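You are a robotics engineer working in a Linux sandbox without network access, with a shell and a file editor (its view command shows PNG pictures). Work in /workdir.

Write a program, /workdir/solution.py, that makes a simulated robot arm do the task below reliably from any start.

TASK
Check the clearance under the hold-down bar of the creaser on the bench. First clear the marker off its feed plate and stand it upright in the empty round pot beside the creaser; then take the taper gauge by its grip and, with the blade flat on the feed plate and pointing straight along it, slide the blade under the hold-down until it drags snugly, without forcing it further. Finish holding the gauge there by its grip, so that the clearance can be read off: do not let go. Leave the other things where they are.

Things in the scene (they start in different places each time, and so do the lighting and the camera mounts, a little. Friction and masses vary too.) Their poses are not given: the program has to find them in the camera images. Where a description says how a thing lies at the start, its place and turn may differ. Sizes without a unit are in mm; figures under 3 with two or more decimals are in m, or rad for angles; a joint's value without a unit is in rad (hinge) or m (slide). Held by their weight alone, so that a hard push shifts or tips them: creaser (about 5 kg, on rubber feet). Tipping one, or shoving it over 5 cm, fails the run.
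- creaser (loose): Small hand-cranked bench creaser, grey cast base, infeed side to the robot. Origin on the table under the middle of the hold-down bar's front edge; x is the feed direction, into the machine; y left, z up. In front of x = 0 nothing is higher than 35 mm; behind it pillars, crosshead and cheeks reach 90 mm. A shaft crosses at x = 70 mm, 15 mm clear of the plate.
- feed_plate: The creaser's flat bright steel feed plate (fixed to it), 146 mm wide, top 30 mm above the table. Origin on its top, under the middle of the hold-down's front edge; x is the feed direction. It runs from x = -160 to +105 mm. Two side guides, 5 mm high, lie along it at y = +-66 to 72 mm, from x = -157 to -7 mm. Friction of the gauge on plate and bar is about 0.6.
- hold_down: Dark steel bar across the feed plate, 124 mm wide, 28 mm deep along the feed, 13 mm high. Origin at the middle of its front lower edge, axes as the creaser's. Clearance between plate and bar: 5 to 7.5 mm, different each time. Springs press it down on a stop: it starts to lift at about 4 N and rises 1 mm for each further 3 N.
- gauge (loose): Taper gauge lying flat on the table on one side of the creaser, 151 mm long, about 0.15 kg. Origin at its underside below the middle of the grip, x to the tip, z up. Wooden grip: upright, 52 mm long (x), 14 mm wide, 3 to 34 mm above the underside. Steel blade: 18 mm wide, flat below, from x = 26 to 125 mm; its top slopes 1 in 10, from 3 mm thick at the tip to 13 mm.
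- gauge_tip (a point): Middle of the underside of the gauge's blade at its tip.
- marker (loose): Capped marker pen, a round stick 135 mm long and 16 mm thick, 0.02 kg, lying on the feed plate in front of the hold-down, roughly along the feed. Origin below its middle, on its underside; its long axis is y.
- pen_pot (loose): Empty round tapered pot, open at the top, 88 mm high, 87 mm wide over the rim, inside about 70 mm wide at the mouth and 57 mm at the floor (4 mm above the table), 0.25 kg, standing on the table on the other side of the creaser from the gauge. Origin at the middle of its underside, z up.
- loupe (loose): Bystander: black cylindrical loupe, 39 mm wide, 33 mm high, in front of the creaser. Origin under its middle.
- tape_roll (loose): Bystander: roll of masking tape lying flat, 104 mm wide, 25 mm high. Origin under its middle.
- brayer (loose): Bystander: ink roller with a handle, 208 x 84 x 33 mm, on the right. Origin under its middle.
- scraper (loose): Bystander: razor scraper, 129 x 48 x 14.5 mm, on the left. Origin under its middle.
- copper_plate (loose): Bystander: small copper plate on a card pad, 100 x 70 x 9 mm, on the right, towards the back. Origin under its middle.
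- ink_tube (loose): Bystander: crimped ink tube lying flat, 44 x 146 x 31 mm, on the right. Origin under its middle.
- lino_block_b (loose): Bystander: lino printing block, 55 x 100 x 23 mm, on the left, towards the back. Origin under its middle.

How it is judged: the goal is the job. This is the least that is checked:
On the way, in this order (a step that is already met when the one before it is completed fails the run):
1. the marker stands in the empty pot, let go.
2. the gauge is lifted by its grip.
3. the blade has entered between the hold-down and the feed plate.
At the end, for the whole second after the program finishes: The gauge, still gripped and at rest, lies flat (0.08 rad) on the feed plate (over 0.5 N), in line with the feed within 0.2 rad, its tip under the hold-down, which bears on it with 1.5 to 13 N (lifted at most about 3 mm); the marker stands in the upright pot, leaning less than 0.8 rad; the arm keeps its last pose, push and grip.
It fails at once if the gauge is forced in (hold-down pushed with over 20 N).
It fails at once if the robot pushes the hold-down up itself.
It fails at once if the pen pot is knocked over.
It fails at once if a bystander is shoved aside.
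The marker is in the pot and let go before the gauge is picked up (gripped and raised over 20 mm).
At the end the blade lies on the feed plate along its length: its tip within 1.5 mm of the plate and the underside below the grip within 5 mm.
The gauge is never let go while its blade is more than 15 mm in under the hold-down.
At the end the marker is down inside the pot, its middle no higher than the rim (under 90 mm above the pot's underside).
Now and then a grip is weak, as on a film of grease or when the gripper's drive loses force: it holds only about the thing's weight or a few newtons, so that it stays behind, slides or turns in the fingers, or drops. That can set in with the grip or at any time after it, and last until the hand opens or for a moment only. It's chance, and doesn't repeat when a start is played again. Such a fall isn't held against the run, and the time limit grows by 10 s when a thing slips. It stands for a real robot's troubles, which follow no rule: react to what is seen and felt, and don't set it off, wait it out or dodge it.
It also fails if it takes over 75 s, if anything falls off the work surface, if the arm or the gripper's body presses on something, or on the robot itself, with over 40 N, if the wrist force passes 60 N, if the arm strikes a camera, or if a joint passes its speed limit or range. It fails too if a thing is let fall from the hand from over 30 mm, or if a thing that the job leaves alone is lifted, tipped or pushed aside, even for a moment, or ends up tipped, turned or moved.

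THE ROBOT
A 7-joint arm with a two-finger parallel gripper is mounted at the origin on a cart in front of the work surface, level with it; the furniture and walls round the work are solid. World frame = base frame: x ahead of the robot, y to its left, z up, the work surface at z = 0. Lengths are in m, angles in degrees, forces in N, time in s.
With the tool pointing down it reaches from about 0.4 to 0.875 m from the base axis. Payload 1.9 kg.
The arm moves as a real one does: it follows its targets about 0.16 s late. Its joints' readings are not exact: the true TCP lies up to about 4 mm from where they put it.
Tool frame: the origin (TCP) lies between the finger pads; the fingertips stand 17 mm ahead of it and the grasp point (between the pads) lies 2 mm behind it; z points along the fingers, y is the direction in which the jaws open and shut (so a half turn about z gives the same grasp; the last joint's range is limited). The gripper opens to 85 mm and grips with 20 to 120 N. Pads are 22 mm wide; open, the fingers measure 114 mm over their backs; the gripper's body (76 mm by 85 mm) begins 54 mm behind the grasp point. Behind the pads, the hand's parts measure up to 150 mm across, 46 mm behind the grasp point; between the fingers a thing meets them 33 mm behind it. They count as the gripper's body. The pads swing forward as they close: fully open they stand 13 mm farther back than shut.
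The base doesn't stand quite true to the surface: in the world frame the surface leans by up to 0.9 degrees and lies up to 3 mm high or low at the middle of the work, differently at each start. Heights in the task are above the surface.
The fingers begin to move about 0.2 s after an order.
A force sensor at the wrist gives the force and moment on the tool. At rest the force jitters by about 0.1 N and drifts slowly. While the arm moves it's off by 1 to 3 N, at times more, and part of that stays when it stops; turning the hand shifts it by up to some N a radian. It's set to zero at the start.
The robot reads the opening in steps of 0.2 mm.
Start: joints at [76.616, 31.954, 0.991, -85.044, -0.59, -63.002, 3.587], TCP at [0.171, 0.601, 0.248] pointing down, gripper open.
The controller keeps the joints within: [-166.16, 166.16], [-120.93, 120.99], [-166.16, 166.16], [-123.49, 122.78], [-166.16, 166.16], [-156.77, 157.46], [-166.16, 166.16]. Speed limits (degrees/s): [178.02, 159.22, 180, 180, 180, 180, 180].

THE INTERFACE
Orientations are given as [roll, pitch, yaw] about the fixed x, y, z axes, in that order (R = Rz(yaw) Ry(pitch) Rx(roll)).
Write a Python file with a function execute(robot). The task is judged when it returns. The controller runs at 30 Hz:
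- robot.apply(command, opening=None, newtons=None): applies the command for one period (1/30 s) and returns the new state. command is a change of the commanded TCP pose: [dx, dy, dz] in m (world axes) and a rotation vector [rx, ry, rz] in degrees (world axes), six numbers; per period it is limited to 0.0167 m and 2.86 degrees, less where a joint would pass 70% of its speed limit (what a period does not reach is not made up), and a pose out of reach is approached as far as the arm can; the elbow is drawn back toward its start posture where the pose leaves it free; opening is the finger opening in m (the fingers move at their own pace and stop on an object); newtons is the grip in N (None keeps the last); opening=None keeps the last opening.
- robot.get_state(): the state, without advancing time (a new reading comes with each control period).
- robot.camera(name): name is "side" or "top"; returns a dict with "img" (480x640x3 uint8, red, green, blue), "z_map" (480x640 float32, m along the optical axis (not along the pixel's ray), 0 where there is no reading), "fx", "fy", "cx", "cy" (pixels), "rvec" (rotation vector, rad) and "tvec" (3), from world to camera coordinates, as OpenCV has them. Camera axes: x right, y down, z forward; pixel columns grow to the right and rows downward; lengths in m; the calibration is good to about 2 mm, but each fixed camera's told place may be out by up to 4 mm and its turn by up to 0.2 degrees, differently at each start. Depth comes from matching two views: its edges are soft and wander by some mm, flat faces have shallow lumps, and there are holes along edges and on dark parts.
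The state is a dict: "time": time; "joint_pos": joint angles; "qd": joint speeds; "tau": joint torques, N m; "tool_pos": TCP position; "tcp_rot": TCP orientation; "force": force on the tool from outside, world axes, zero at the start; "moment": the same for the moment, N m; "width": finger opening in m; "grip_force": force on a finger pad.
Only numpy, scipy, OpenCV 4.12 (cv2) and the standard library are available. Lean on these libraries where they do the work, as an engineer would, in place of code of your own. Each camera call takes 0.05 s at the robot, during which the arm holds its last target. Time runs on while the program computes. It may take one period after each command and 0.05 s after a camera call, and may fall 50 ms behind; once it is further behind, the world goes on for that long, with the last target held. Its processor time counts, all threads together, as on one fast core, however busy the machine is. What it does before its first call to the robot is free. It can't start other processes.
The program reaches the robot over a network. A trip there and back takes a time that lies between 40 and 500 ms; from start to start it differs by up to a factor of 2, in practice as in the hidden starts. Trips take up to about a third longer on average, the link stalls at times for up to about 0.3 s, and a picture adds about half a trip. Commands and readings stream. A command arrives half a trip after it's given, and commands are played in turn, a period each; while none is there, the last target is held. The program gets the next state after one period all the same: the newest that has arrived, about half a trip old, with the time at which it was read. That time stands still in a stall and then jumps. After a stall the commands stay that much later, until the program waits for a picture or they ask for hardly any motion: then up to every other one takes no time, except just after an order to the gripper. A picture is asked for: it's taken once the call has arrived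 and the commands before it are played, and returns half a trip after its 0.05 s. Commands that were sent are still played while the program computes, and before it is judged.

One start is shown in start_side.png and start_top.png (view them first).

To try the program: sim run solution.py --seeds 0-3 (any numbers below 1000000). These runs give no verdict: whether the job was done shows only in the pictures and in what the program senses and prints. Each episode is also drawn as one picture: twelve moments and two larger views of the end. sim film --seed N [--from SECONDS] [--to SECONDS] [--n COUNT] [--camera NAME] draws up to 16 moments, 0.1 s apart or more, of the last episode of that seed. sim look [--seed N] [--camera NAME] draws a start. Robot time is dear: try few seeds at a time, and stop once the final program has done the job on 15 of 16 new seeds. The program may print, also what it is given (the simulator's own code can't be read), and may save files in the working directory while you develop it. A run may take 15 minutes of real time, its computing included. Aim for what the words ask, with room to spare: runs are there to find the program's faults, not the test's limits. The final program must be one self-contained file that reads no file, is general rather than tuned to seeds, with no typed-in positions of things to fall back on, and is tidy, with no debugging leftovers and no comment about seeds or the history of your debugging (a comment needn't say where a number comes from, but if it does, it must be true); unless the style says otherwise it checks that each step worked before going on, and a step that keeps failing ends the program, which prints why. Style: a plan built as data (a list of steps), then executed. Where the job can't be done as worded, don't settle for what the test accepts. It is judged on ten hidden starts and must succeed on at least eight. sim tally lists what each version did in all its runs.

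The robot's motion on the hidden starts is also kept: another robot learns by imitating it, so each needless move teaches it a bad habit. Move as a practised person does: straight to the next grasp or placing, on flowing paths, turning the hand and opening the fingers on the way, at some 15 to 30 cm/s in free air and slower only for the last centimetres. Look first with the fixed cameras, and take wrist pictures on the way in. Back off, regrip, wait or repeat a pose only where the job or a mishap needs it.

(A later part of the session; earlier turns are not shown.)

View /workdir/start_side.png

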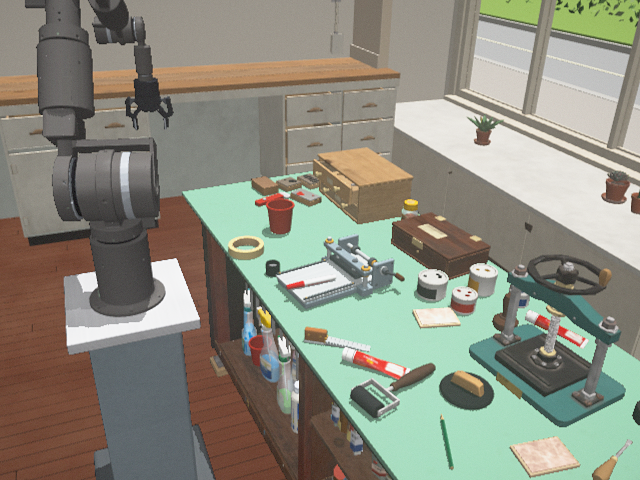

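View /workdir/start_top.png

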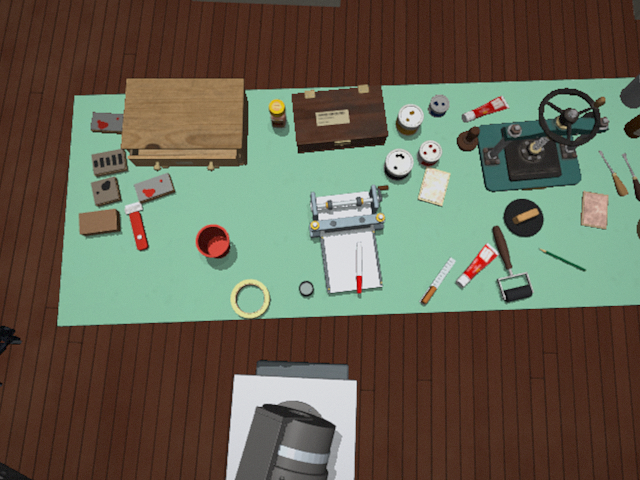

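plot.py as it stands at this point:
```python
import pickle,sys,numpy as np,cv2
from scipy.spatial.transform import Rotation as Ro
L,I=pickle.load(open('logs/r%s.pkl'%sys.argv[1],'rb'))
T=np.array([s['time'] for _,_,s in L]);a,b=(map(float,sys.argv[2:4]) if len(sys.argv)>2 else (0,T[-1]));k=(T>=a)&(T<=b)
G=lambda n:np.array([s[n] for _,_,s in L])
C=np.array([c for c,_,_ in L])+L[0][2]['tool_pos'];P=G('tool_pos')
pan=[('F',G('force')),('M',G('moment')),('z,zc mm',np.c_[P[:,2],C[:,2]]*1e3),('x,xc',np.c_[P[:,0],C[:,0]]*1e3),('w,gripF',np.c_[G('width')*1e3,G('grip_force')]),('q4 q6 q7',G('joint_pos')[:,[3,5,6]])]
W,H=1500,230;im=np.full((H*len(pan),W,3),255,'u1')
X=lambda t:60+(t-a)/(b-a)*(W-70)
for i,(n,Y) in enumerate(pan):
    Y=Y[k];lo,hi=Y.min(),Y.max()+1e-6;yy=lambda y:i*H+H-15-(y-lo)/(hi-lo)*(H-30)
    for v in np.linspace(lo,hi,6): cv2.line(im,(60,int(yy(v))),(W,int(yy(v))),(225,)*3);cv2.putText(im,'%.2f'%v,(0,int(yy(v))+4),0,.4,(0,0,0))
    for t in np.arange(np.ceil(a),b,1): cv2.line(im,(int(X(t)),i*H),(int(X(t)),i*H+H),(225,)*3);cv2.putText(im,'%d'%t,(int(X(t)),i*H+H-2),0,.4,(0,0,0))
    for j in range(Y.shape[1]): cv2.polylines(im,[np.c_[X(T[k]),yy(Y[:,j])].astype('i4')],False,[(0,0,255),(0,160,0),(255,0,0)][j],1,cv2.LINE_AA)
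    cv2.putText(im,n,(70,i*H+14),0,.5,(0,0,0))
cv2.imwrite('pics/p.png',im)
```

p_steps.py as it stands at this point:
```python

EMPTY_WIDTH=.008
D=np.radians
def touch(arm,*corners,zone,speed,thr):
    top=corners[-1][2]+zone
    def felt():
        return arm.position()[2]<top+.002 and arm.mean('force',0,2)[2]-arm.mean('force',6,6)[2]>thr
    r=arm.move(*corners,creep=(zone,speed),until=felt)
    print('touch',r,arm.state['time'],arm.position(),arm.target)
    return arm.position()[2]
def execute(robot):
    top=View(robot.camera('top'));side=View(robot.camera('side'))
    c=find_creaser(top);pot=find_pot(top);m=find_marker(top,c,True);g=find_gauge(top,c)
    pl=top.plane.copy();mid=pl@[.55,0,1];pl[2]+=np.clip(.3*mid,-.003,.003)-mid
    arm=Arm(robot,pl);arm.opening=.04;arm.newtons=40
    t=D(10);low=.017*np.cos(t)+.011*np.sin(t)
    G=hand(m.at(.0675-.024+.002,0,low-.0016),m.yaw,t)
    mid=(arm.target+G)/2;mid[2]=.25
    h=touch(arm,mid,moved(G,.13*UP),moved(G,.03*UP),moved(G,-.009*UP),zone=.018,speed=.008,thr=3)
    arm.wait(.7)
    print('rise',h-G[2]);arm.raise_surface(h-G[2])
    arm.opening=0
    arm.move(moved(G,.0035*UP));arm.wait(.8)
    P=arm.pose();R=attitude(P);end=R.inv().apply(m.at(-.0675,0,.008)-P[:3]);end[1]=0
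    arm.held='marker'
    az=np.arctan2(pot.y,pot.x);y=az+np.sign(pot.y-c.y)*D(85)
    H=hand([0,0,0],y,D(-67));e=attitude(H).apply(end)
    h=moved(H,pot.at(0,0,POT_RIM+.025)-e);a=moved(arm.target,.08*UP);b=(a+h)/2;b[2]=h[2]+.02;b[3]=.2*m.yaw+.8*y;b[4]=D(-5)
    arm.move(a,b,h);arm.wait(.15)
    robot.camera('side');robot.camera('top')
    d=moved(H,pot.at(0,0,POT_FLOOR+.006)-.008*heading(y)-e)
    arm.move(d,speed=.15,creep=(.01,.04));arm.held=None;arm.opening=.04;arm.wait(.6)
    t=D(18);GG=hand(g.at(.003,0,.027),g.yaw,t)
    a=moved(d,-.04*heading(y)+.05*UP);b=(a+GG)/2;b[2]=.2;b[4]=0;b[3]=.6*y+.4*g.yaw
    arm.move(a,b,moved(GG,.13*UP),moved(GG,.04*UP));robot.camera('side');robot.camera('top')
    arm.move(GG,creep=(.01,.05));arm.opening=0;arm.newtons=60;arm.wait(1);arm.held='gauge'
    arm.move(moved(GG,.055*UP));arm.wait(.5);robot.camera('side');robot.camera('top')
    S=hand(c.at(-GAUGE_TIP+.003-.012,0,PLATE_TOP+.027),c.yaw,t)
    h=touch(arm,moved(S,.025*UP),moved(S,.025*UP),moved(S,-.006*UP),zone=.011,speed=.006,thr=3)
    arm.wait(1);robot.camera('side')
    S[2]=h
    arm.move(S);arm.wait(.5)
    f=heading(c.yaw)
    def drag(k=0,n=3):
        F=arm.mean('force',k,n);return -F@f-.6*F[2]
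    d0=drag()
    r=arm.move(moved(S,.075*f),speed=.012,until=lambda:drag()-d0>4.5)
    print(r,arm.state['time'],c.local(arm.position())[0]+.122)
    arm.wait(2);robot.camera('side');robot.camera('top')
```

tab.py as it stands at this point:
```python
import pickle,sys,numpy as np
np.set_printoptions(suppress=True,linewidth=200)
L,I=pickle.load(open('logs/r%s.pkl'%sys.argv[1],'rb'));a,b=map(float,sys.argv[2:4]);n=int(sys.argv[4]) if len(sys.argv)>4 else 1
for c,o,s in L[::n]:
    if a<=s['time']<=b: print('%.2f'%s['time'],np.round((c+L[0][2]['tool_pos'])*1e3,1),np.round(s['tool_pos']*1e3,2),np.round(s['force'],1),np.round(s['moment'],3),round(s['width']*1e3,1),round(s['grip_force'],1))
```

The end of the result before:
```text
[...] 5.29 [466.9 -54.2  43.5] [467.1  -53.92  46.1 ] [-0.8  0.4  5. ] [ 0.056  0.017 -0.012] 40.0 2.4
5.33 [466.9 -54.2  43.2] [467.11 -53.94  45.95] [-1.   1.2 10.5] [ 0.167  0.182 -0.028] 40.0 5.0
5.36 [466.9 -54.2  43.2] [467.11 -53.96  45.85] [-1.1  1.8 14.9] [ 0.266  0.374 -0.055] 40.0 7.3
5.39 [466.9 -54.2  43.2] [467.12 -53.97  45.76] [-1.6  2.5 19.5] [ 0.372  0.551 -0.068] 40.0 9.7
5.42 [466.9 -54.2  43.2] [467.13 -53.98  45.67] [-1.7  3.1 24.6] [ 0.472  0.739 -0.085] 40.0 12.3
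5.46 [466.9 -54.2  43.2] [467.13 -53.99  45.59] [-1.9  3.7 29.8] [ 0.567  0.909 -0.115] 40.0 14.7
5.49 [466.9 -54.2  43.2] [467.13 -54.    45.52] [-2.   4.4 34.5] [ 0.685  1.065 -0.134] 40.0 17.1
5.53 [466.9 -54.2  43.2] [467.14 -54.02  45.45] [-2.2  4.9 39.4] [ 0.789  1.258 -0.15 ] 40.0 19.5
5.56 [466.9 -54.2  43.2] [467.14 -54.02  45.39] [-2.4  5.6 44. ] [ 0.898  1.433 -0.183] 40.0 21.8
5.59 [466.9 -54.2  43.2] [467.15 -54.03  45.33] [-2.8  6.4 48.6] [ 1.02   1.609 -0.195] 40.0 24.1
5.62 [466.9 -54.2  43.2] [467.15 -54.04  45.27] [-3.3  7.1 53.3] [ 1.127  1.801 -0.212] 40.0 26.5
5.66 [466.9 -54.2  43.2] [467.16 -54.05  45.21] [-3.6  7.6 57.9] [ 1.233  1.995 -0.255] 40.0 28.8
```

```bash
cd /workdir; python3 - <<'E'
s=open('p_steps.py').read()
s=s.replace("speed=.008,thr=3)\n    arm.wait(.7)\n","speed=.006,thr=2)\n")
s=s.replace("arm.move(moved(G,.0035*UP));arm.wait(.8)","arm.tick(moved(G,.0035*UP));arm.wait(.9)")
s=s.replace("speed=.006,thr=3)\n    arm.wait(1);robot.camera('side')\n    S[2]=h\n    arm.move(S);arm.wait(.5)","speed=.004,thr=2)\n    S[2]=h;arm.tick(S);arm.wait(1.5)")
s=s.replace("    arm.move(moved(GG,.055*UP));arm.wait(.5);","    arm.move(moved(GG,.055*UP));arm.wait(.7);")
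s=s.replace("    r=arm.move(moved(S,.075*f),speed=.012,until=lambda:drag()-d0>4.5)\n","""    F0=arm.mean('force',55,8)[2];I=0;x=0;r=False
    for i in range(330):
        e=arm.mean('force',0,2)[2]-F0-3
        I+=.00008*np.clip(e,-10,10)*DT
        if not r: x+=.012*DT*min(1,i/10)
        if not r and (drag()-d0>4.5 or x>.075): r=i
        arm.tick(moved(S,x*f+(I+.00004*e)*UP))
        if r and i>r+45: break
""")
open('p_steps.py','w').write(s)
E
cat p_vision.py p_arm.py p_steps.py p_dev.py > dev.py; sim run dev.py --seeds 1; python3 plot.py 2
```

View /workdir/pics/p.png

View /workdir/pics/film_11_1.png

```text
seed 1: ran (31.02 s, 0.26 s of it while the program computed)
  peaks (forces smoothed over 0.04 s; joint_speed as a share of its limit): {'wrist_N': 18.9, 'joint_speed': 0.42}
  printed:
    touch True 5.775 [ 0.46712429 -0.05392378  0.04653918] [ 0.4669438  -0.05419035  0.04422897  0.12581317  0.17453293  0.        ]
    rise -0.0005126830954073902
    touch True 20.9417 [ 0.38759381 -0.06163145  0.0598817 ] [ 0.3892406  -0.06169215  0.05828656  0.17471976  0.31415927  0.        ]
    100 27.375 0.02437768417912596
    log 2
seed 1 drawn, picture: /workdir/pics/film_11_1.png
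1 run
```

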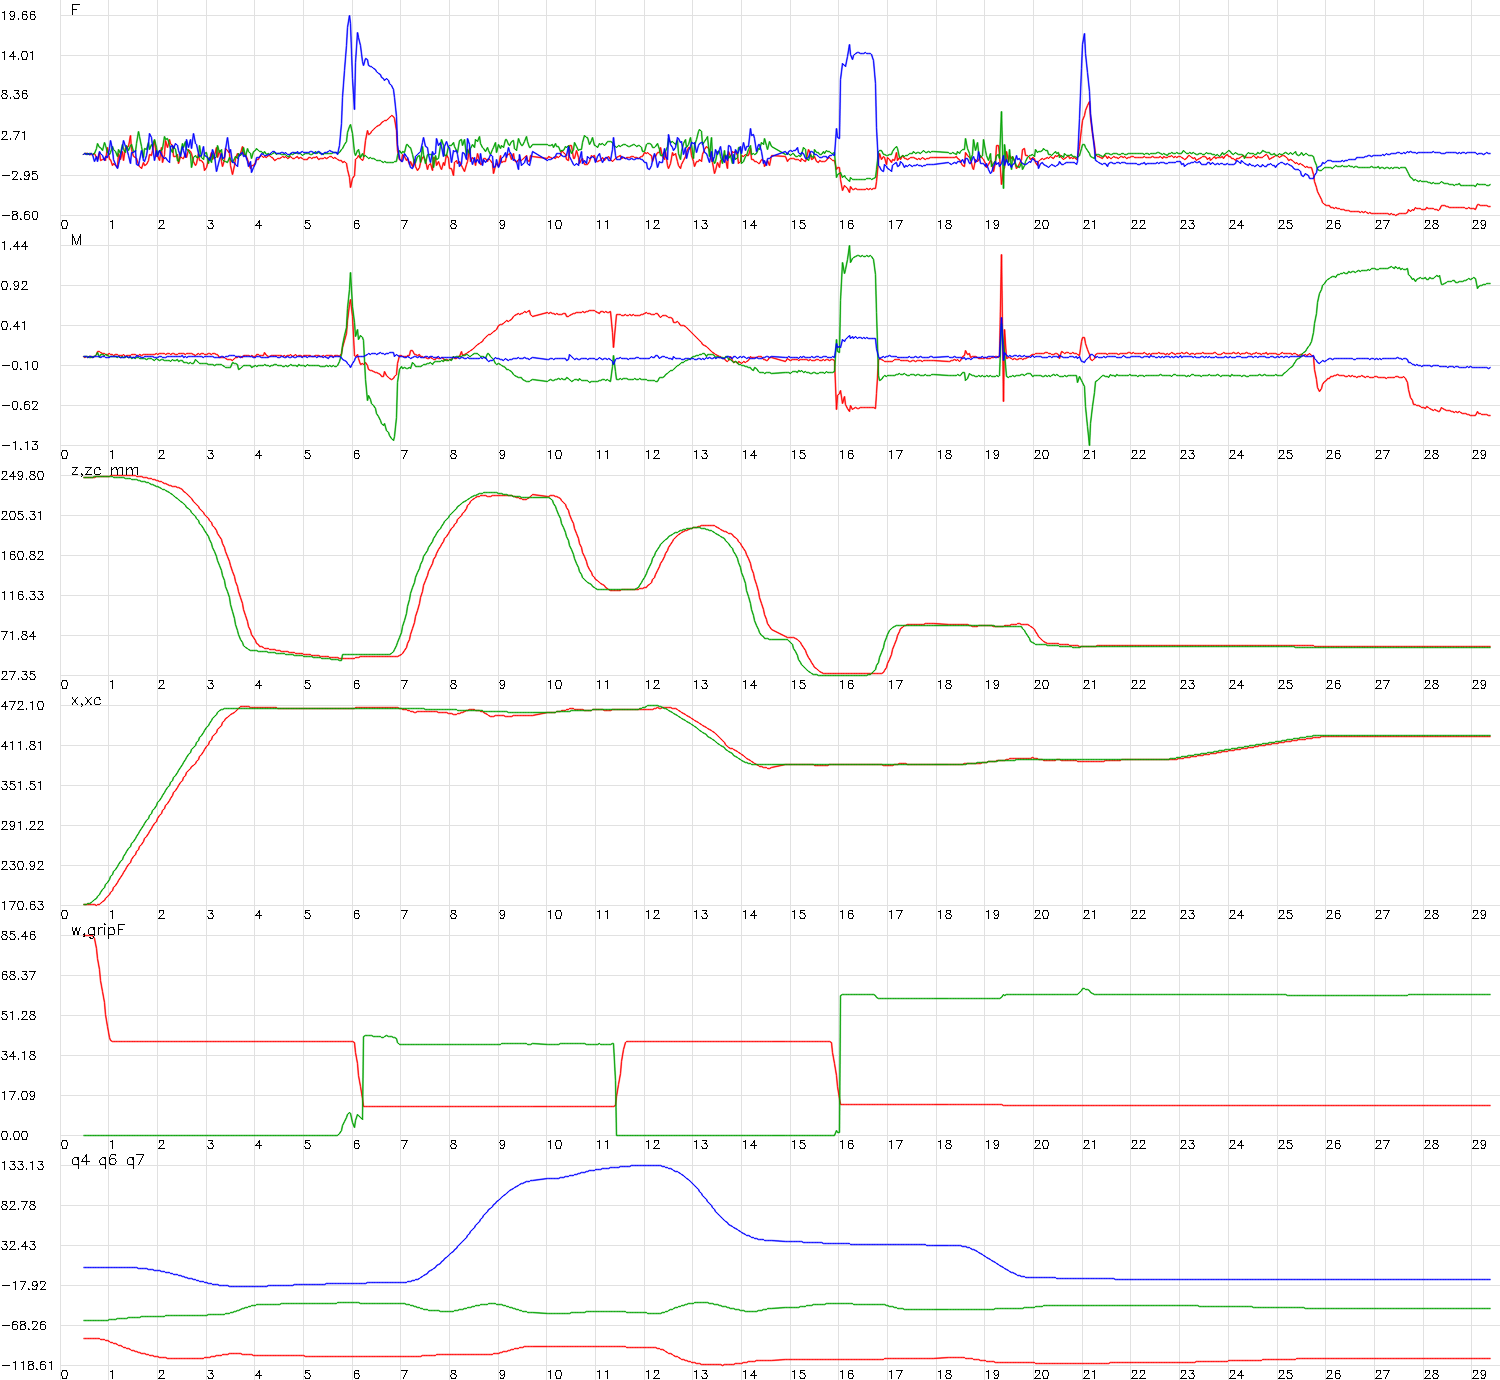

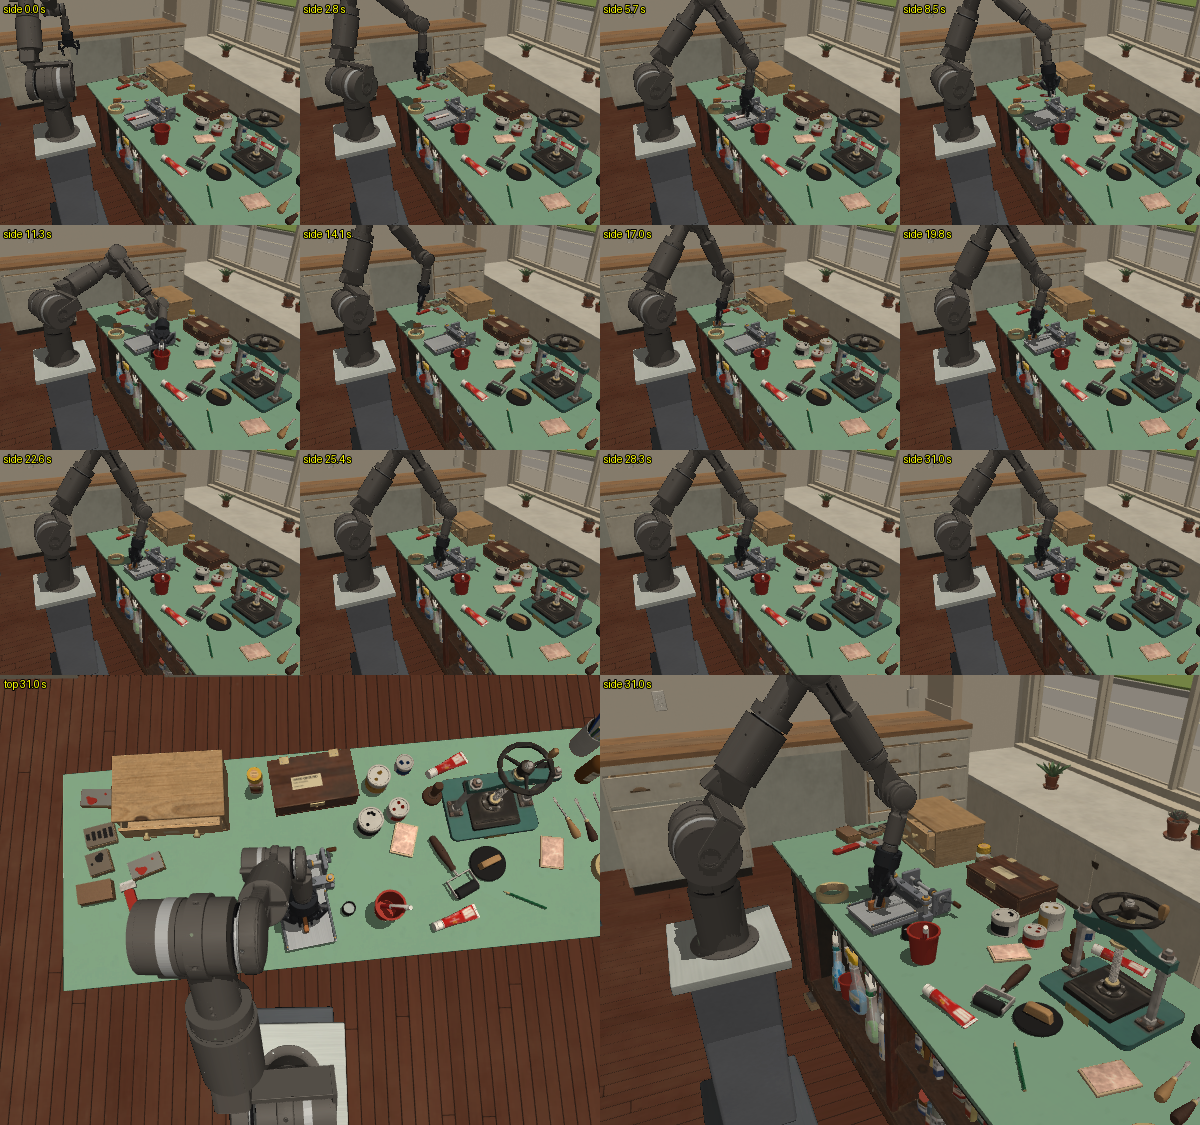

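```bash
cd /workdir; python3 tab.py 2 5.7 7 ; echo; python3 tab.py 2 11 11.6; echo; python3 tab.py 2 15.5 18.3 2; echo;python3 tab.py 2 19.1 19.5; echo; python3 tab.py 2 20.7 21.5; python3 tab.py 2 21.5 29.5 4
cat > shots.py <<'E'
import pickle,sys,numpy as np,cv2
o=[]
for r in sys.argv[1:]:
  L,I=pickle.load(open('logs/r%s.pkl'%r,'rb'))
  for n,c,s in I[2:]:
    R=cv2.Rodrigues(c['rvec'])[0];q=R@(s['tool_pos']-[0,0,.03])+c['tvec'];u,v=int(q[0]/q[2]*c['fx']+c['cx']),int(q[1]/q[2]*c['fy']+c['cy'])
    im=cv2.resize(cv2.getRectSubPix(c['img'],(160,160),(u,v))[...,::-1],None,fx=3,fy=3,interpolation=cv2.INTER_CUBIC);cv2.putText(im,'%s %s %.1f'%(r,n,s['time']),(4,16),0,.6,(0,255,255),2);o.append(im)
while len(o)%4:o.append(o[0]*0)
cv2.imwrite('pics/s.png',np.vstack([np.hstack(o[i:i+4]) for i in range(0,len(o),4)]))
E
python3 shots.py 2
```

View /workdir/pics/s.png

```text
5.71 [466.9 -54.2  44.2] [467.12 -53.91  46.4 ] [-0.8  0.  -0. ] [ 0.014 -0.106 -0.001] 40.0 0.0
5.74 [466.9 -54.2  44. ] [467.13 -53.91  46.23] [-0.8  0.3  1.2] [ 0.002 -0.062  0.002] 40.0 0.5
5.78 [466.9 -54.2  43.8] [467.12 -53.92  46.1 ] [-0.9  0.6  4.4] [ 0.047  0.026 -0.01 ] 40.0 2.1
5.81 [466.9 -54.2  49.6] [467.13 -53.94  46.  ] [-1.1  0.9  8.1] [ 0.126  0.151 -0.028] 40.0 3.9
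5.84 [466.9 -54.2  49.6] [467.13 -53.95  45.91] [-1.1  1.3 11.9] [ 0.208  0.28  -0.051] 40.0 5.8
5.88 [466.9 -54.2  49.6] [467.13 -53.97  45.83] [-1.3  1.8 15.4] [ 0.301  0.379 -0.058] 40.0 7.6
5.91 [466.9 -54.2  49.6] [467.15 -53.99  45.78] [-2.2  3.  17.9] [ 0.469  0.615 -0.091] 40.0 8.9
5.94 [466.9 -54.2  49.6] [467.18 -54.01  45.75] [-3.3  3.9 19.7] [ 0.667  0.87  -0.11 ] 40.0 9.7
5.97 [466.9 -54.2  49.6] [467.22 -54.02  45.76] [-4.7  4.1 18.4] [ 0.734  1.083 -0.13 ] 40.0 9.1
6.01 [466.9 -54.2  49.6] [467.21 -54.    45.91] [-3.4  3.  10.7] [ 0.524  0.642 -0.089] 40.0 5.2
6.04 [466.9 -54.2  49.6] [467.29 -54.01  46.11] [-3.   0.2  6.3] [ 0.022  0.443 -0.049] 39.5 3.1
6.08 [466.9 -54.2  49.6] [467.58 -54.26  46.43] [-0.7 -0.2 12.9] [ 0.009  0.257 -0.008] 35.3 6.1
6.11 [466.9 -54.2  49.6] [467.82 -54.52  46.78] [-0.5  0.5 17.1] [ 0.029  0.351 -0.   ] 30.5 8.6
6.14 [466.9 -54.2  49.6] [467.98 -54.71  47.13] [-0.1  0.6 16.5] [-0.025  0.227  0.001] 25.6 8.2
6.17 [466.9 -54.2  49.6] [468.11 -54.81  47.42] [-0.7 -0.4 15.3] [-0.103  0.27   0.011] 20.6 7.7
6.21 [466.9 -54.2  49.6] [468.26 -54.84  47.59] [-0.9  0.  13.1] [-0.088  0.247  0.011] 15.5 6.5
6.24 [466.9 -54.2  49.6] [468.39 -54.84  47.73] [-0.5 -0.3 12.5] [-0.096  0.209  0.008] 12.0 42.0
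6.28 [466.9 -54.2  49.6] [468.34 -54.84  47.73] [ 1.9 -0.2 13.5] [-0.075 -0.29   0.02 ] 12.0 42.5
6.31 [466.9 -54.2  49.6] [468.29 -54.83  47.74] [ 3.3 -0.4 13.3] [-0.11 -0.56  0.03] 12.0 42.6
6.34 [466.9 -54.2  49.6] [468.29 -54.82  47.75] [ 2.7 -0.6 12.5] [-0.167 -0.493  0.044] 12.0 42.4
6.38 [466.9 -54.2  49.6] [468.29 -54.82  47.75] [ 3.  -0.5 12.4] [-0.172 -0.543  0.029] 12.0 42.4
6.41 [466.9 -54.2  49.6] [468.28 -54.82  47.75] [ 3.3 -0.7 12.4] [-0.176 -0.602  0.049] 12.0 42.4
6.44 [466.9 -54.2  49.6] [468.28 -54.82  47.75] [ 3.5 -0.7 12.1] [-0.182 -0.62   0.042] 12.0 42.3
6.47 [466.9 -54.2  49.6] [468.27 -54.82  47.76] [ 3.8 -0.7 12. ] [-0.198 -0.668  0.042] 12.0 42.2
6.51 [466.9 -54.2  49.6] [468.26 -54.82  47.76] [ 4.  -0.9 11.6] [-0.196 -0.72   0.032] 12.0 42.1
6.54 [466.9 -54.2  49.6] [468.26 -54.82  47.77] [ 4.  -0.9 11.4] [-0.216 -0.763  0.044] 12.0 42.0
6.58 [466.9 -54.2  49.6] [468.25 -54.81  47.77] [ 4.2 -0.9 11.3] [-0.225 -0.811  0.054] 12.0 41.9
6.61 [466.9 -54.2  49.6] [468.25 -54.81  47.78] [ 4.5 -1.  10.8] [-0.245 -0.852  0.047] 12.0 41.8
6.64 [466.9 -54.2  49.6] [468.24 -54.8   47.78] [ 4.6 -1.1 10.7] [-0.257 -0.886  0.048] 12.0 41.7
6.67 [466.9 -54.2  49.6] [468.23 -54.8   47.79] [ 4.7 -1.1 10.4] [-0.189 -0.856  0.029] 12.0 42.1
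6.71 [466.9 -54.2  49.6] [468.21 -54.77  47.79] [ 4.7 -1.2 10.7] [-0.241 -0.945  0.044] 12.0 42.4
6.74 [466.9 -54.2  49.8] [468.2  -54.77  47.79] [ 5.1 -1.2 10.4] [-0.264 -0.972  0.045] 12.0 42.2
6.78 [466.9 -54.2  50.4] [468.19 -54.77  47.8 ] [ 5.2 -1.2 10. ] [-0.274 -1.007  0.052] 12.0 42.1
6.81 [466.9 -54.2  51.6] [468.19 -54.77  47.81] [ 5.4 -1.1  9.7] [-0.288 -1.051  0.052] 12.0 42.0
6.84 [466.9 -54.2  53.5] [468.18 -54.76  47.82] [ 5.4 -1.2  9.2] [-0.283 -1.076  0.06 ] 12.0 41.8
6.88 [466.9 -54.3  56.2] [468.16 -54.75  47.85] [ 5. -1.  8.] [-0.247 -1.025  0.01 ] 12.0 41.8
6.91 [466.9 -54.4  59.7] [468.08 -54.72  47.92] [ 3.3 -1.1  5.3] [-0.225 -0.778  0.033] 12.0 41.1
6.94 [466.9 -54.7  64. ] [467.89 -54.63  48.09] [ 0.5 -0.2  1.4] [-0.079 -0.324  0.017] 12.0 39.6
6.97 [466.9 -55.1  69. ] [467.46 -54.47  48.51] [-0.7  0.5 -0.6] [ 0.02  -0.159 -0.   ] 12.0 38.8

11.01 [ 464.7 -293.   123.7] [ 464.89 -293.33  133.77] [-0.9  1.2 -1.1] [ 0.587 -0.311 -0.028] 12.0 38.9
11.04 [ 464.7 -292.9  122.8] [ 465.14 -293.21  132.05] [-1.1  1.  -0.3] [ 0.574 -0.316 -0.029] 12.0 38.9
11.07 [ 464.7 -292.9  122.3] [ 465.09 -293.14  130.57] [-1.   1.5  0.1] [ 0.558 -0.299 -0.009] 12.0 38.9
11.11 [ 464.7 -292.9  122.2] [ 464.79 -293.09  129.13] [-0.8  1.3 -0.5] [ 0.576 -0.306 -0.026] 12.0 38.9
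11.14 [ 464.7 -292.9  122.2] [ 464.57 -293.05  127.73] [-0.5  1.5 -1.2] [ 0.578 -0.295 -0.032] 12.0 38.9
11.18 [ 464.7 -292.9  122.2] [ 464.49 -293.01  126.37] [-0.9  1.2 -0.6] [ 0.573 -0.295 -0.027] 12.0 38.9
11.21 [ 464.7 -292.9  122.2] [ 464.49 -292.98  125.07] [-0.6  1.4 -0.4] [ 0.582 -0.302 -0.022] 12.0 38.9
11.24 [ 464.7 -292.9  122.2] [ 464.51 -292.99  123.88] [-0.5  1.9 -0.5] [ 0.571 -0.294 -0.028] 12.0 38.9
11.28 [ 464.7 -292.9  122.2] [ 464.51 -293.04  122.8 ] [-0.4  1.7 -0.9] [ 0.575 -0.308 -0.024] 12.0 38.9
11.31 [ 464.7 -292.9  122.2] [ 464.51 -293.09  121.89] [-0.8  1.8 -0.9] [ 0.586 -0.31  -0.031] 12.0 38.9
11.34 [ 464.7 -292.9  122.2] [ 464.58 -293.14  121.31] [-1.   1.7  0.7] [ 0.316 -0.127 -0.063] 12.0 39.0
11.38 [ 464.7 -292.9  122.2] [ 464.78 -293.27  121.14] [-0.9  1.2  2.3] [ 0.121  0.019 -0.099] 12.0 39.1
11.41 [ 464.7 -292.9  122.2] [ 464.87 -293.3   121.21] [-0.6  1.1 -0.2] [ 0.403 -0.188 -0.038] 12.5 23.3
11.44 [ 464.7 -292.9  122.2] [ 464.96 -293.21  121.33] [-0.5  1.  -0.7] [ 0.544 -0.286 -0.018] 16.6 0.0
11.47 [ 464.7 -292.9  122.2] [ 465.07 -293.08  121.52] [-0.3  1.2 -0.8] [ 0.539 -0.287 -0.025] 21.5 0.0
11.51 [ 464.7 -292.9  122.2] [ 465.16 -292.94  121.79] [-0.2  1.1 -0.8] [ 0.543 -0.275 -0.012] 26.4 0.0
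11.54 [ 464.7 -292.9  122.2] [ 465.22 -292.83  122.06] [-0.6  1.2 -0.4] [ 0.528 -0.287 -0.023] 31.4 0.0
11.57 [ 464.7 -292.9  122.2] [ 465.25 -292.75  122.3 ] [-0.5  1.4 -0.5] [ 0.533 -0.28  -0.027] 36.5 0.0

15.54 [381.9 234.4  27.4] [381.49 234.47  34.23] [-1.   0.2 -0. ] [-0.04  -0.208  0.003] 40.0 0.0
15.61 [381.9 234.4  27.3] [381.35 234.38  31.32] [-0.8 -0.  -0.5] [-0.048 -0.204 -0.01 ] 40.0 0.0
15.68 [381.9 234.4  27.3] [381.08 234.21  29.48] [-1.   0.3 -0.3] [-0.037 -0.202  0.003] 40.0 0.0
15.74 [381.9 234.4  27.3] [380.96 234.13  28.66] [-0.9  0.5 -0.4] [-0.035 -0.193  0.009] 40.0 0.0
15.81 [381.9 234.4  27.3] [381.8  234.52  28.58] [-0.5  0.3 -0.2] [-0.048 -0.203 -0.007] 40.0 0.0
15.88 [381.9 234.4  27.3] [382.26 234.74  28.66] [-0.8  0.1 -0.1] [-0.035 -0.195  0.001] 35.3 0.0
15.94 [381.9 234.4  27.3] [382.39 234.71  28.68] [-2.1 -3.3  3.7] [-0.671  0.227  0.177] 25.4 1.8
16.01 [381.9 234.4  27.3] [382.4  234.44  28.58] [-1.9 -2.8  2.2] [-0.463  0.055  0.127] 15.5 1.2
16.07 [381.9 234.4  27.3] [382.45 234.49  28.62] [-5.1 -3.3 12.8] [-0.594  1.207  0.226] 12.9 60.1
16.14 [381.9 234.4  27.3] [382.45 234.49  28.62] [-4.6 -3.3 12.3] [-0.612  1.121  0.22 ] 12.9 60.0
16.21 [381.9 234.4  27.3] [382.46 234.48  28.61] [-5.4 -3.9 15.4] [-0.696  1.435  0.272] 12.9 60.2
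16.27 [381.9 234.4  27.3] [382.45 234.48  28.62] [-5.  -3.6 13.4] [-0.681  1.265  0.258] 12.9 60.1
16.34 [381.9 234.4  27.3] [382.45 234.48  28.62] [-4.9 -3.6 14.2] [-0.651  1.284  0.258] 12.9 60.1
16.41 [381.9 234.4  27.3] [382.45 234.48  28.62] [-5.  -3.6 14.3] [-0.659  1.296  0.251] 12.9 60.1
16.48 [381.9 234.4  27.3] [382.45 234.48  28.62] [-5.  -3.5 14.3] [-0.643  1.299  0.239] 12.9 60.1
16.54 [381.9 234.4  27.3] [382.45 234.48  28.62] [-5.  -3.5 14.3] [-0.65   1.289  0.242] 12.9 60.1
16.61 [381.9 234.4  27.5] [382.45 234.48  28.62] [-5.  -3.5 14.3] [-0.644  1.291  0.239] 12.9 60.1
16.68 [381.9 234.4  29.3] [382.46 234.48  28.62] [-5.  -3.5 14. ] [-0.653  1.284  0.237] 12.9 60.1
16.74 [381.9 234.4  34. ] [382.45 234.48  28.64] [-4.9 -3.3 10. ] [-0.659  1.058  0.232] 12.9 59.7
16.81 [381.9 234.4  41.7] [382.71 234.72  28.71] [-1.   0.3 -1.6] [-0.041 -0.24   0.004] 12.9 58.3
16.88 [381.9 234.4  52.4] [382.48 234.91  29.31] [-0.7  0.6 -2.4] [-0.038 -0.286 -0.012] 12.9 58.3
16.94 [381.9 234.4  63.9] [380.89 234.35  32.48] [-0.5  0.  -1.5] [-0.063 -0.233 -0.002] 12.9 58.3
17.01 [381.9 234.4  72.9] [380.35 234.05  39.65] [-0.5 -0.2 -2. ] [-0.061 -0.241 -0.   ] 12.9 58.3
17.07 [381.9 234.4  78.9] [380.97 234.23  50.23] [-1.1 -0.  -2.5] [-0.055 -0.242  0.001] 12.9 58.3
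17.14 [381.9 234.4  81.7] [382.15 234.69  61.81] [-0.9  0.7 -1.4] [-0.028 -0.236  0.001] 12.9 58.3
17.21 [381.9 234.4  82.3] [383.14 235.13  71.81] [-1.   0.9 -1.7] [-0.036 -0.228 -0.005] 12.9 58.3
17.27 [381.9 234.4  82.3] [383.55 235.33  78.63] [-0.7 -0.5 -1. ] [-0.05  -0.222 -0.002] 12.9 58.3
17.34 [381.9 234.4  82.3] [383.41 235.28  82.05] [-0.7 -0.4 -1.9] [-0.041 -0.209 -0.002] 12.9 58.3
17.41 [381.9 234.4  82.3] [382.87 235.05  83.  ] [-0.7 -0.1 -1.7] [-0.052 -0.237 -0.007] 12.9 58.3
17.48 [381.9 234.4  82.3] [382.46 234.86  83.29] [-0.4  0.1 -1.6] [-0.06  -0.225 -0.004] 12.9 58.3
17.54 [381.9 234.4  82.3] [382.35 234.79  83.52] [-0.5  0.3 -1.5] [-0.048 -0.229 -0.008] 12.9 58.3
17.61 [381.9 234.4  82.3] [382.36 234.78  83.7 ] [-0.8  0.2 -1.5] [-0.046 -0.227 -0.008] 12.9 58.3
17.68 [381.9 234.4  82.3] [382.39 234.79  83.86] [-0.7  0.1 -1.5] [-0.047 -0.244  0.003] 12.9 58.3
17.74 [381.9 234.4  82.3] [382.44 234.81  84.01] [-0.6  0.5 -1.6] [-0.045 -0.236 -0.006] 12.9 58.3
17.81 [381.9 234.4  82.3] [382.49 234.84  84.15] [-0.6  0.3 -1.5] [-0.049 -0.235 -0.007] 12.9 58.3
17.88 [381.9 234.4  82.3] [382.55 234.86  84.28] [-0.5  0.2 -1.4] [-0.048 -0.233  0.001] 12.9 58.3
17.94 [381.9 234.4  82.3] [382.6  234.89  84.41] [-0.4  0.3 -1.5] [-0.049 -0.229 -0.002] 12.9 58.3
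18.27 [382.  233.2  82.3] [382.11 234.7   83.37] [-0.5  0.1 -1.4] [-0.06  -0.238 -0.007] 12.9 58.3

19.11 [386.5  47.6  81.9] [386.67 112.    81.89] [-0.9  0.1 -2.7] [-0.017 -0.243  0.005] 12.9 58.3
19.14 [386.8  38.2  81.9] [387.   102.65  81.86] [-1.  -1.8 -2.6] [-0.014 -0.252  0.005] 12.9 58.3
19.18 [387.   28.9  81.9] [387.31  93.29  81.83] [-2.5 -1.4 -1.7] [-0.014 -0.251  0.004] 12.9 58.3
19.21 [387.2  19.5  81.8] [387.62  83.92  81.79] [-1.1 -0.9 -1. ] [ 0.001 -0.251 -0.004] 12.9 58.3
19.24 [387.5  10.2  81.8] [387.93  74.55  81.76] [ 1.2 -0.2 -1.5] [ 0.005 -0.242 -0.002] 12.9 58.3
19.27 [387.7   0.8  81.8] [388.24  65.17  81.72] [ 1.3  0.  -1.2] [-0.004 -0.249  0.006] 12.9 58.3
19.31 [387.9  -8.3  81.8] [388.54  55.79  81.7 ] [-0.  -0.6 -1.8] [ 0.008 -0.24   0.   ] 12.9 58.3
19.34 [388.1 -16.9  81.7] [388.77  46.51  81.73] [-4.3  6.  -1.3] [1.318 0.433 0.502] 12.9 58.8
19.38 [388.3 -24.9  81.7] [388.43  37.66  81.82] [-2.2 -4.8 -0.1] [-0.572  0.157 -0.041] 12.7 60.2
19.41 [388.5 -32.   81.7] [388.84  28.26  81.92] [-1.9  1.3 -1.6] [0.351 0.054 0.059] 12.7 59.8
19.44 [388.7 -38.4  81.7] [389.6   18.75  82.08] [ 0.3 -1.1 -0.8] [-0.023 -0.255  0.012] 12.7 59.8
19.48 [388.8 -44.1  81.7] [390.34   9.46  82.33] [-1.  -1.2 -1.6] [-0.009 -0.266  0.001] 12.7 59.8

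20.71 [389.2 -61.7  58.9] [388.43 -62.32  60.72] [-0.2 -0.1 -1.2] [ 0.053 -0.244 -0.011] 12.7 59.9
20.74 [389.2 -61.7  58.7] [388.29 -62.14  60.52] [-0.6 -0.2 -1.2] [ 0.038 -0.241  0.005] 12.7 59.9
20.77 [389.2 -61.7  58.6] [388.14 -62.    60.33] [-0.5 -0.1 -1.2] [ 0.045 -0.236  0.011] 12.7 59.9
20.81 [389.2 -61.7  58.5] [388.   -61.88  60.15] [-0.7 -0.3 -1.2] [ 0.052 -0.244 -0.001] 12.7 59.9
20.84 [389.2 -61.7  58.3] [387.87 -61.78  59.98] [-0.4 -0.3 -1.2] [ 0.048 -0.24  -0.002] 12.7 59.9
20.88 [389.2 -61.7  58.2] [387.74 -61.7   59.82] [-0.8 -0.5 -1.4] [ 0.044 -0.243 -0.001] 12.7 59.9
20.91 [389.2 -61.7  58.1] [387.64 -61.64  59.65] [-0.4 -0.5 -1. ] [ 0.03  -0.325 -0.017] 12.7 59.9
20.94 [389.2 -61.7  57.9] [387.59 -61.63  59.53] [ 1.1 -0.2  5. ] [ 0.024 -0.247  0.009] 12.7 60.8
20.98 [389.2 -61.7  59.5] [387.56 -61.65  59.48] [ 3.7  0.9 12.1] [ 0.192 -0.307 -0.056] 12.7 61.9
21.01 [389.2 -61.7  59.5] [387.55 -61.66  59.45] [ 4.8  1.3 15.6] [ 0.246 -0.326 -0.065] 12.7 62.4
21.04 [389.2 -61.7  59.5] [387.54 -61.66  59.44] [ 5.4  1.4 17. ] [ 0.247 -0.38  -0.068] 12.7 62.6
21.07 [389.2 -61.7  59.5] [387.53 -61.65  59.45] [ 6.1  0.9 14.2] [ 0.169 -0.641 -0.05 ] 12.7 62.4
21.11 [389.2 -61.7  59.5] [387.52 -61.64  59.47] [ 6.9  0.5 11.5] [ 0.089 -0.89  -0.017] 12.7 62.1
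21.14 [389.2 -61.7  59.5] [387.51 -61.63  59.49] [7.4 0.  8.8] [ 0.028 -1.13   0.007] 12.7 61.6
21.18 [389.2 -61.7  59.5] [387.38 -61.61  59.51] [ 5.1 -0.3  5.8] [-0.03  -0.852  0.027] 12.7 61.1
21.21 [389.2 -61.7  59.5] [387.23 -61.58  59.54] [ 3.  -0.5  3.2] [-0.046 -0.64   0.026] 12.7 60.6
21.24 [389.2 -61.7  59.5] [387.08 -61.55  59.57] [ 1.2 -0.6  0.7] [-0.025 -0.452  0.005] 12.7 60.2
21.27 [389.2 -61.7  59.5] [386.95 -61.49  59.59] [-0.1 -0.  -0.9] [ 0.029 -0.318 -0.012] 12.7 59.9
21.31 [389.2 -61.7  59.5] [386.86 -61.44  59.63] [-0.3 -0.1 -1. ] [ 0.038 -0.303  0.002] 12.7 59.9
21.34 [389.2 -61.7  59.5] [386.78 -61.42  59.67] [-0.3 -0.  -1.2] [ 0.043 -0.285 -0.011] 12.7 59.9
21.38 [389.2 -61.7  59.5] [386.7  -61.39  59.7 ] [-0.5 -0.3 -1.3] [ 0.039 -0.263 -0.007] 12.7 59.9
21.41 [389.2 -61.7  59.5] [386.89 -61.38  59.77] [-0.6 -0.4 -1.4] [ 0.041 -0.238 -0.002] 12.7 59.9
21.44 [389.2 -61.7  59.5] [387.52 -61.39  59.9 ] [-0.3 -0.4 -1.3] [ 0.039 -0.244  0.002] 12.7 59.9
21.48 [389.2 -61.7  59.5] [388.2  -61.41  60.  ] [-0.1  0.1 -1.3] [ 0.044 -0.255 -0.004] 12.7 59.9
21.54 [389.2 -61.7  59.5] [388.91 -61.41  60.05] [-0.4  0.1 -1.3] [ 0.042 -0.259  0.009] 12.7 59.9
21.68 [389.2 -61.7  59.5] [388.98 -61.42  60.11] [-0.4  0.1 -1.3] [ 0.045 -0.248  0.011] 12.7 59.9
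21.81 [389.2 -61.7  59.5] [389.2  -61.42  60.26] [-0.4  0.1 -1.1] [ 0.038 -0.233 -0.005] 12.7 59.9
21.94 [389.2 -61.7  59.5] [389.32 -61.42  60.37] [-0.4  0.1 -1.3] [ 0.053 -0.244 -0.004] 12.7 59.9
22.07 [389.2 -61.7  59.5] [389.37 -61.41  60.41] [-0.4  0.1 -1.3] [ 0.046 -0.237  0.001] 12.7 59.9
22.21 [389.2 -61.7  59.5] [389.38 -61.41  60.42] [-0.4  0.1 -1.3] [ 0.045 -0.241 -0.002] 12.7 59.9
22.34 [389.2 -61.7  59.5] [389.39 -61.41  60.44] [-0.4  0.1 -1.3] [ 0.037 -0.24   0.004] 12.7 59.9
22.48 [389.2 -61.7  59.5] [389.4  -61.41  60.44] [-0.4  0.2 -1.3] [ 0.049 -0.239  0.009] 12.7 59.9
22.61 [389.5 -61.7  59.4] [389.4  -61.41  60.44] [-0.4  0.1 -1.2] [ 0.05  -0.227 -0.01 ] 12.7 59.9
22.74 [390.3 -61.5  59.3] [389.52 -61.4   60.35] [-0.5 -0.1 -1.3] [ 0.043 -0.234  0.003] 12.7 59.9
22.88 [391.8 -61.2  59.3] [390.02 -61.3   60.32] [-0.5  0.1 -1.2] [ 0.047 -0.225 -0.011] 12.7 59.9
23.01 [393.4 -61.   59.3] [391.16 -61.1   60.27] [-0.3  0.2 -1. ] [ 0.04  -0.232  0.013] 12.7 59.9
23.14 [395.  -60.7  59.2] [392.67 -60.83  60.21] [-0.6  0.1 -1.5] [ 0.056 -0.245  0.008] 12.7 59.9
23.27 [396.5 -60.4  59.2] [394.22 -60.55  60.16] [-0.6  0.2 -1.2] [ 0.042 -0.223 -0.004] 12.7 59.9
23.41 [398.1 -60.1  59.1] [395.79 -60.28  60.11] [-0.7  0.1 -1.1] [ 0.045 -0.235 -0.008] 12.7 59.9
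23.54 [399.7 -59.9  59.1] [397.37 -60.    60.08] [-0.5  0.2 -1.5] [ 0.048 -0.244  0.011] 12.7 59.9
23.68 [401.3 -59.6  59. ] [398.95 -59.72  60.04] [-0.6 -0.  -1.2] [ 0.046 -0.239 -0.007] 12.7 59.9
23.81 [402.8 -59.3  59. ] [400.52 -59.45  60.  ] [-0.4 -0.4 -1.4] [ 0.036 -0.239 -0.007] 12.7 59.9
23.94 [404.4 -59.   59. ] [402.1  -59.17  59.96] [-0.2  0.1 -1.4] [ 0.046 -0.236  0.007] 12.7 59.9
24.07 [406.  -58.7  58.9] [403.67 -58.89  59.91] [-0.6  0.1 -1.5] [ 0.042 -0.23  -0.01 ] 12.7 59.9
24.21 [407.6 -58.5  58.9] [405.25 -58.61  59.87] [-0.7 -0.1 -1.1] [ 0.056 -0.237  0.   ] 12.7 59.9
24.34 [409.1 -58.2  58.8] [406.82 -58.34  59.83] [-0.3 -0.6 -1.3] [ 0.047 -0.243 -0.006] 12.7 59.9
24.48 [410.7 -57.9  58.8] [408.39 -58.1   59.81] [-0.5  0.  -1.6] [ 0.037 -0.237  0.003] 12.7 59.9
24.61 [412.3 -57.6  58.7] [409.95 -57.89  59.78] [-0.4  0.2 -1.5] [ 0.048 -0.238 -0.002] 12.7 59.9
24.74 [413.9 -57.3  58.7] [411.51 -57.7   59.74] [-0.2  0.4 -1.7] [ 0.049 -0.23  -0.001] 12.7 59.9
24.88 [415.4 -57.1  58.7] [413.06 -57.53  59.72] [-0.6 -0.  -1.3] [ 0.04  -0.233  0.004] 12.7 59.9
25.01 [417.  -56.8  58.6] [414.6  -57.38  59.7 ] [-0.2 -0.2 -1.4] [ 0.036 -0.237  0.001] 12.7 59.9
25.14 [418.6 -56.5  58.6] [416.13 -57.25  59.69] [-0.2  0.1 -1.3] [ 0.041 -0.21  -0.003] 12.7 59.8
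25.27 [420.2 -56.2  58.5] [417.55 -57.14  59.68] [-0.7  0.2 -1.6] [ 0.046 -0.139 -0.001] 12.7 59.8
25.41 [421.7 -56.   58.5] [418.99 -57.05  59.67] [-1.2  0.  -2.2] [ 0.027 -0.039  0.002] 12.7 59.7
25.54 [423.3 -55.7  58.4] [420.46 -56.98  59.65] [-1.7 -0.1 -3.1] [0.022 0.053 0.012] 12.7 59.6
25.68 [424.9 -55.4  58.3] [421.94 -56.93  59.62] [-1.9 -0.2 -3.4] [0.039 0.15  0.01 ] 12.7 59.5
25.81 [426.5 -55.1  58.2] [423.13 -56.49  59.54] [-4.7 -1.5 -2.5] [-0.295  0.559 -0.051] 12.7 59.6
25.94 [426.9 -55.1  58.3] [424.18 -55.82  59.41] [-6.8 -2.1 -1.2] [-0.352  0.915 -0.05 ] 12.7 59.6
26.07 [426.9 -55.1  58.3] [424.96 -55.66  59.35] [-7.2 -1.9 -0.9] [-0.271  1.01  -0.027] 12.7 59.6
26.21 [426.9 -55.1  58.2] [425.13 -55.66  59.36] [-7.5 -1.7 -1. ] [-0.235  1.024 -0.024] 12.7 59.6
26.34 [426.9 -55.1  58.2] [425.15 -55.66  59.37] [-7.8 -1.6 -0.9] [-0.241  1.065 -0.021] 12.7 59.6
26.48 [426.9 -55.1  58.2] [425.14 -55.66  59.34] [-8.  -1.6 -0.8] [-0.242  1.092 -0.022] 12.7 59.6
26.61 [426.9 -55.1  58.2] [425.14 -55.66  59.31] [-8.1 -1.8 -0.7] [-0.247  1.088 -0.028] 12.7 59.7
26.74 [426.9 -55.1  58.1] [425.13 -55.67  59.29] [-8.2 -1.9 -0.5] [-0.244  1.11  -0.018] 12.7 59.7
26.88 [426.9 -55.1  58.1] [425.13 -55.67  59.27] [-8.3 -1.8 -0.2] [-0.254  1.117 -0.018] 12.7 59.7
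27.01 [426.9 -55.1  58.1] [425.13 -55.67  59.25] [-8.3 -1.8 -0.2] [-0.257  1.129 -0.028] 12.7 59.7
27.14 [426.9 -55.1  58.1] [425.12 -55.67  59.23] [-8.4 -1.9 -0.2] [-0.265  1.134 -0.031] 12.7 59.7
27.27 [426.9 -55.1  58.1] [425.12 -55.67  59.21] [-8.4 -1.9 -0. ] [-0.264  1.139 -0.02 ] 12.7 59.7
27.41 [426.9 -55.1  58.1] [425.12 -55.67  59.19] [-8.5 -1.9  0.1] [-0.269  1.131 -0.017] 12.7 59.8
27.54 [426.9 -55.1  58.1] [425.12 -55.67  59.18] [-8.3 -1.9  0.1] [-0.263  1.125 -0.023] 12.7 59.8
27.68 [426.9 -55.1  58.1] [425.12 -55.66  59.17] [-8.3 -2.5  0.3] [-0.334  1.129 -0.036] 12.7 59.8
27.81 [426.9 -55.1  58.1] [425.17 -55.35  59.17] [-7.9 -3.7  0.3] [-0.613  1.01  -0.095] 12.7 59.9
27.94 [426.9 -55.1  58.1] [425.18 -55.3   59.17] [-7.7 -3.8  0.2] [-0.632  1.013 -0.114] 12.7 60.0
28.07 [426.9 -55.1  58.1] [425.18 -55.29  59.17] [-7.6 -3.9  0.2] [-0.64   0.993 -0.114] 12.7 60.0
28.21 [426.9 -55.1  58.1] [425.18 -55.27  59.17] [-7.7 -4.   0.3] [-0.685  1.012 -0.114] 12.7 60.0
28.34 [426.9 -55.1  58.1] [425.18 -55.26  59.17] [-7.9 -4.2  0.2] [-0.698  1.038 -0.119] 12.7 60.0
28.48 [426.9 -55.1  58.1] [425.19 -55.22  59.17] [-7.4 -4.1  0.2] [-0.684  0.951 -0.125] 12.7 60.0
28.61 [426.9 -55.1  58.1] [425.19 -55.21  59.17] [-7.5 -4.3  0.3] [-0.697  0.978 -0.124] 12.7 60.0
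28.74 [426.9 -55.1  58.1] [425.2  -55.19  59.17] [-7.5 -4.2  0.2] [-0.706  0.965 -0.136] 12.7 60.0
28.88 [426.9 -55.1  58.1] [425.2  -55.18  59.17] [-7.7 -4.4  0.2] [-0.732  0.982 -0.13 ] 12.7 60.0
29.01 [426.9 -55.1  58.1] [425.2  -55.17  59.17] [-7.7 -4.4  0.3] [-0.755  1.003 -0.132] 12.7 60.0
29.14 [426.9 -55.1  58.1] [425.21 -55.15  59.17] [-7.1 -4.3  0. ] [-0.728  0.906 -0.135] 12.7 60.1
29.27 [426.9 -55.1  58.1] [425.21 -55.13  59.17] [-7.3 -4.3  0.1] [-0.741  0.925 -0.142] 12.7 60.1
```

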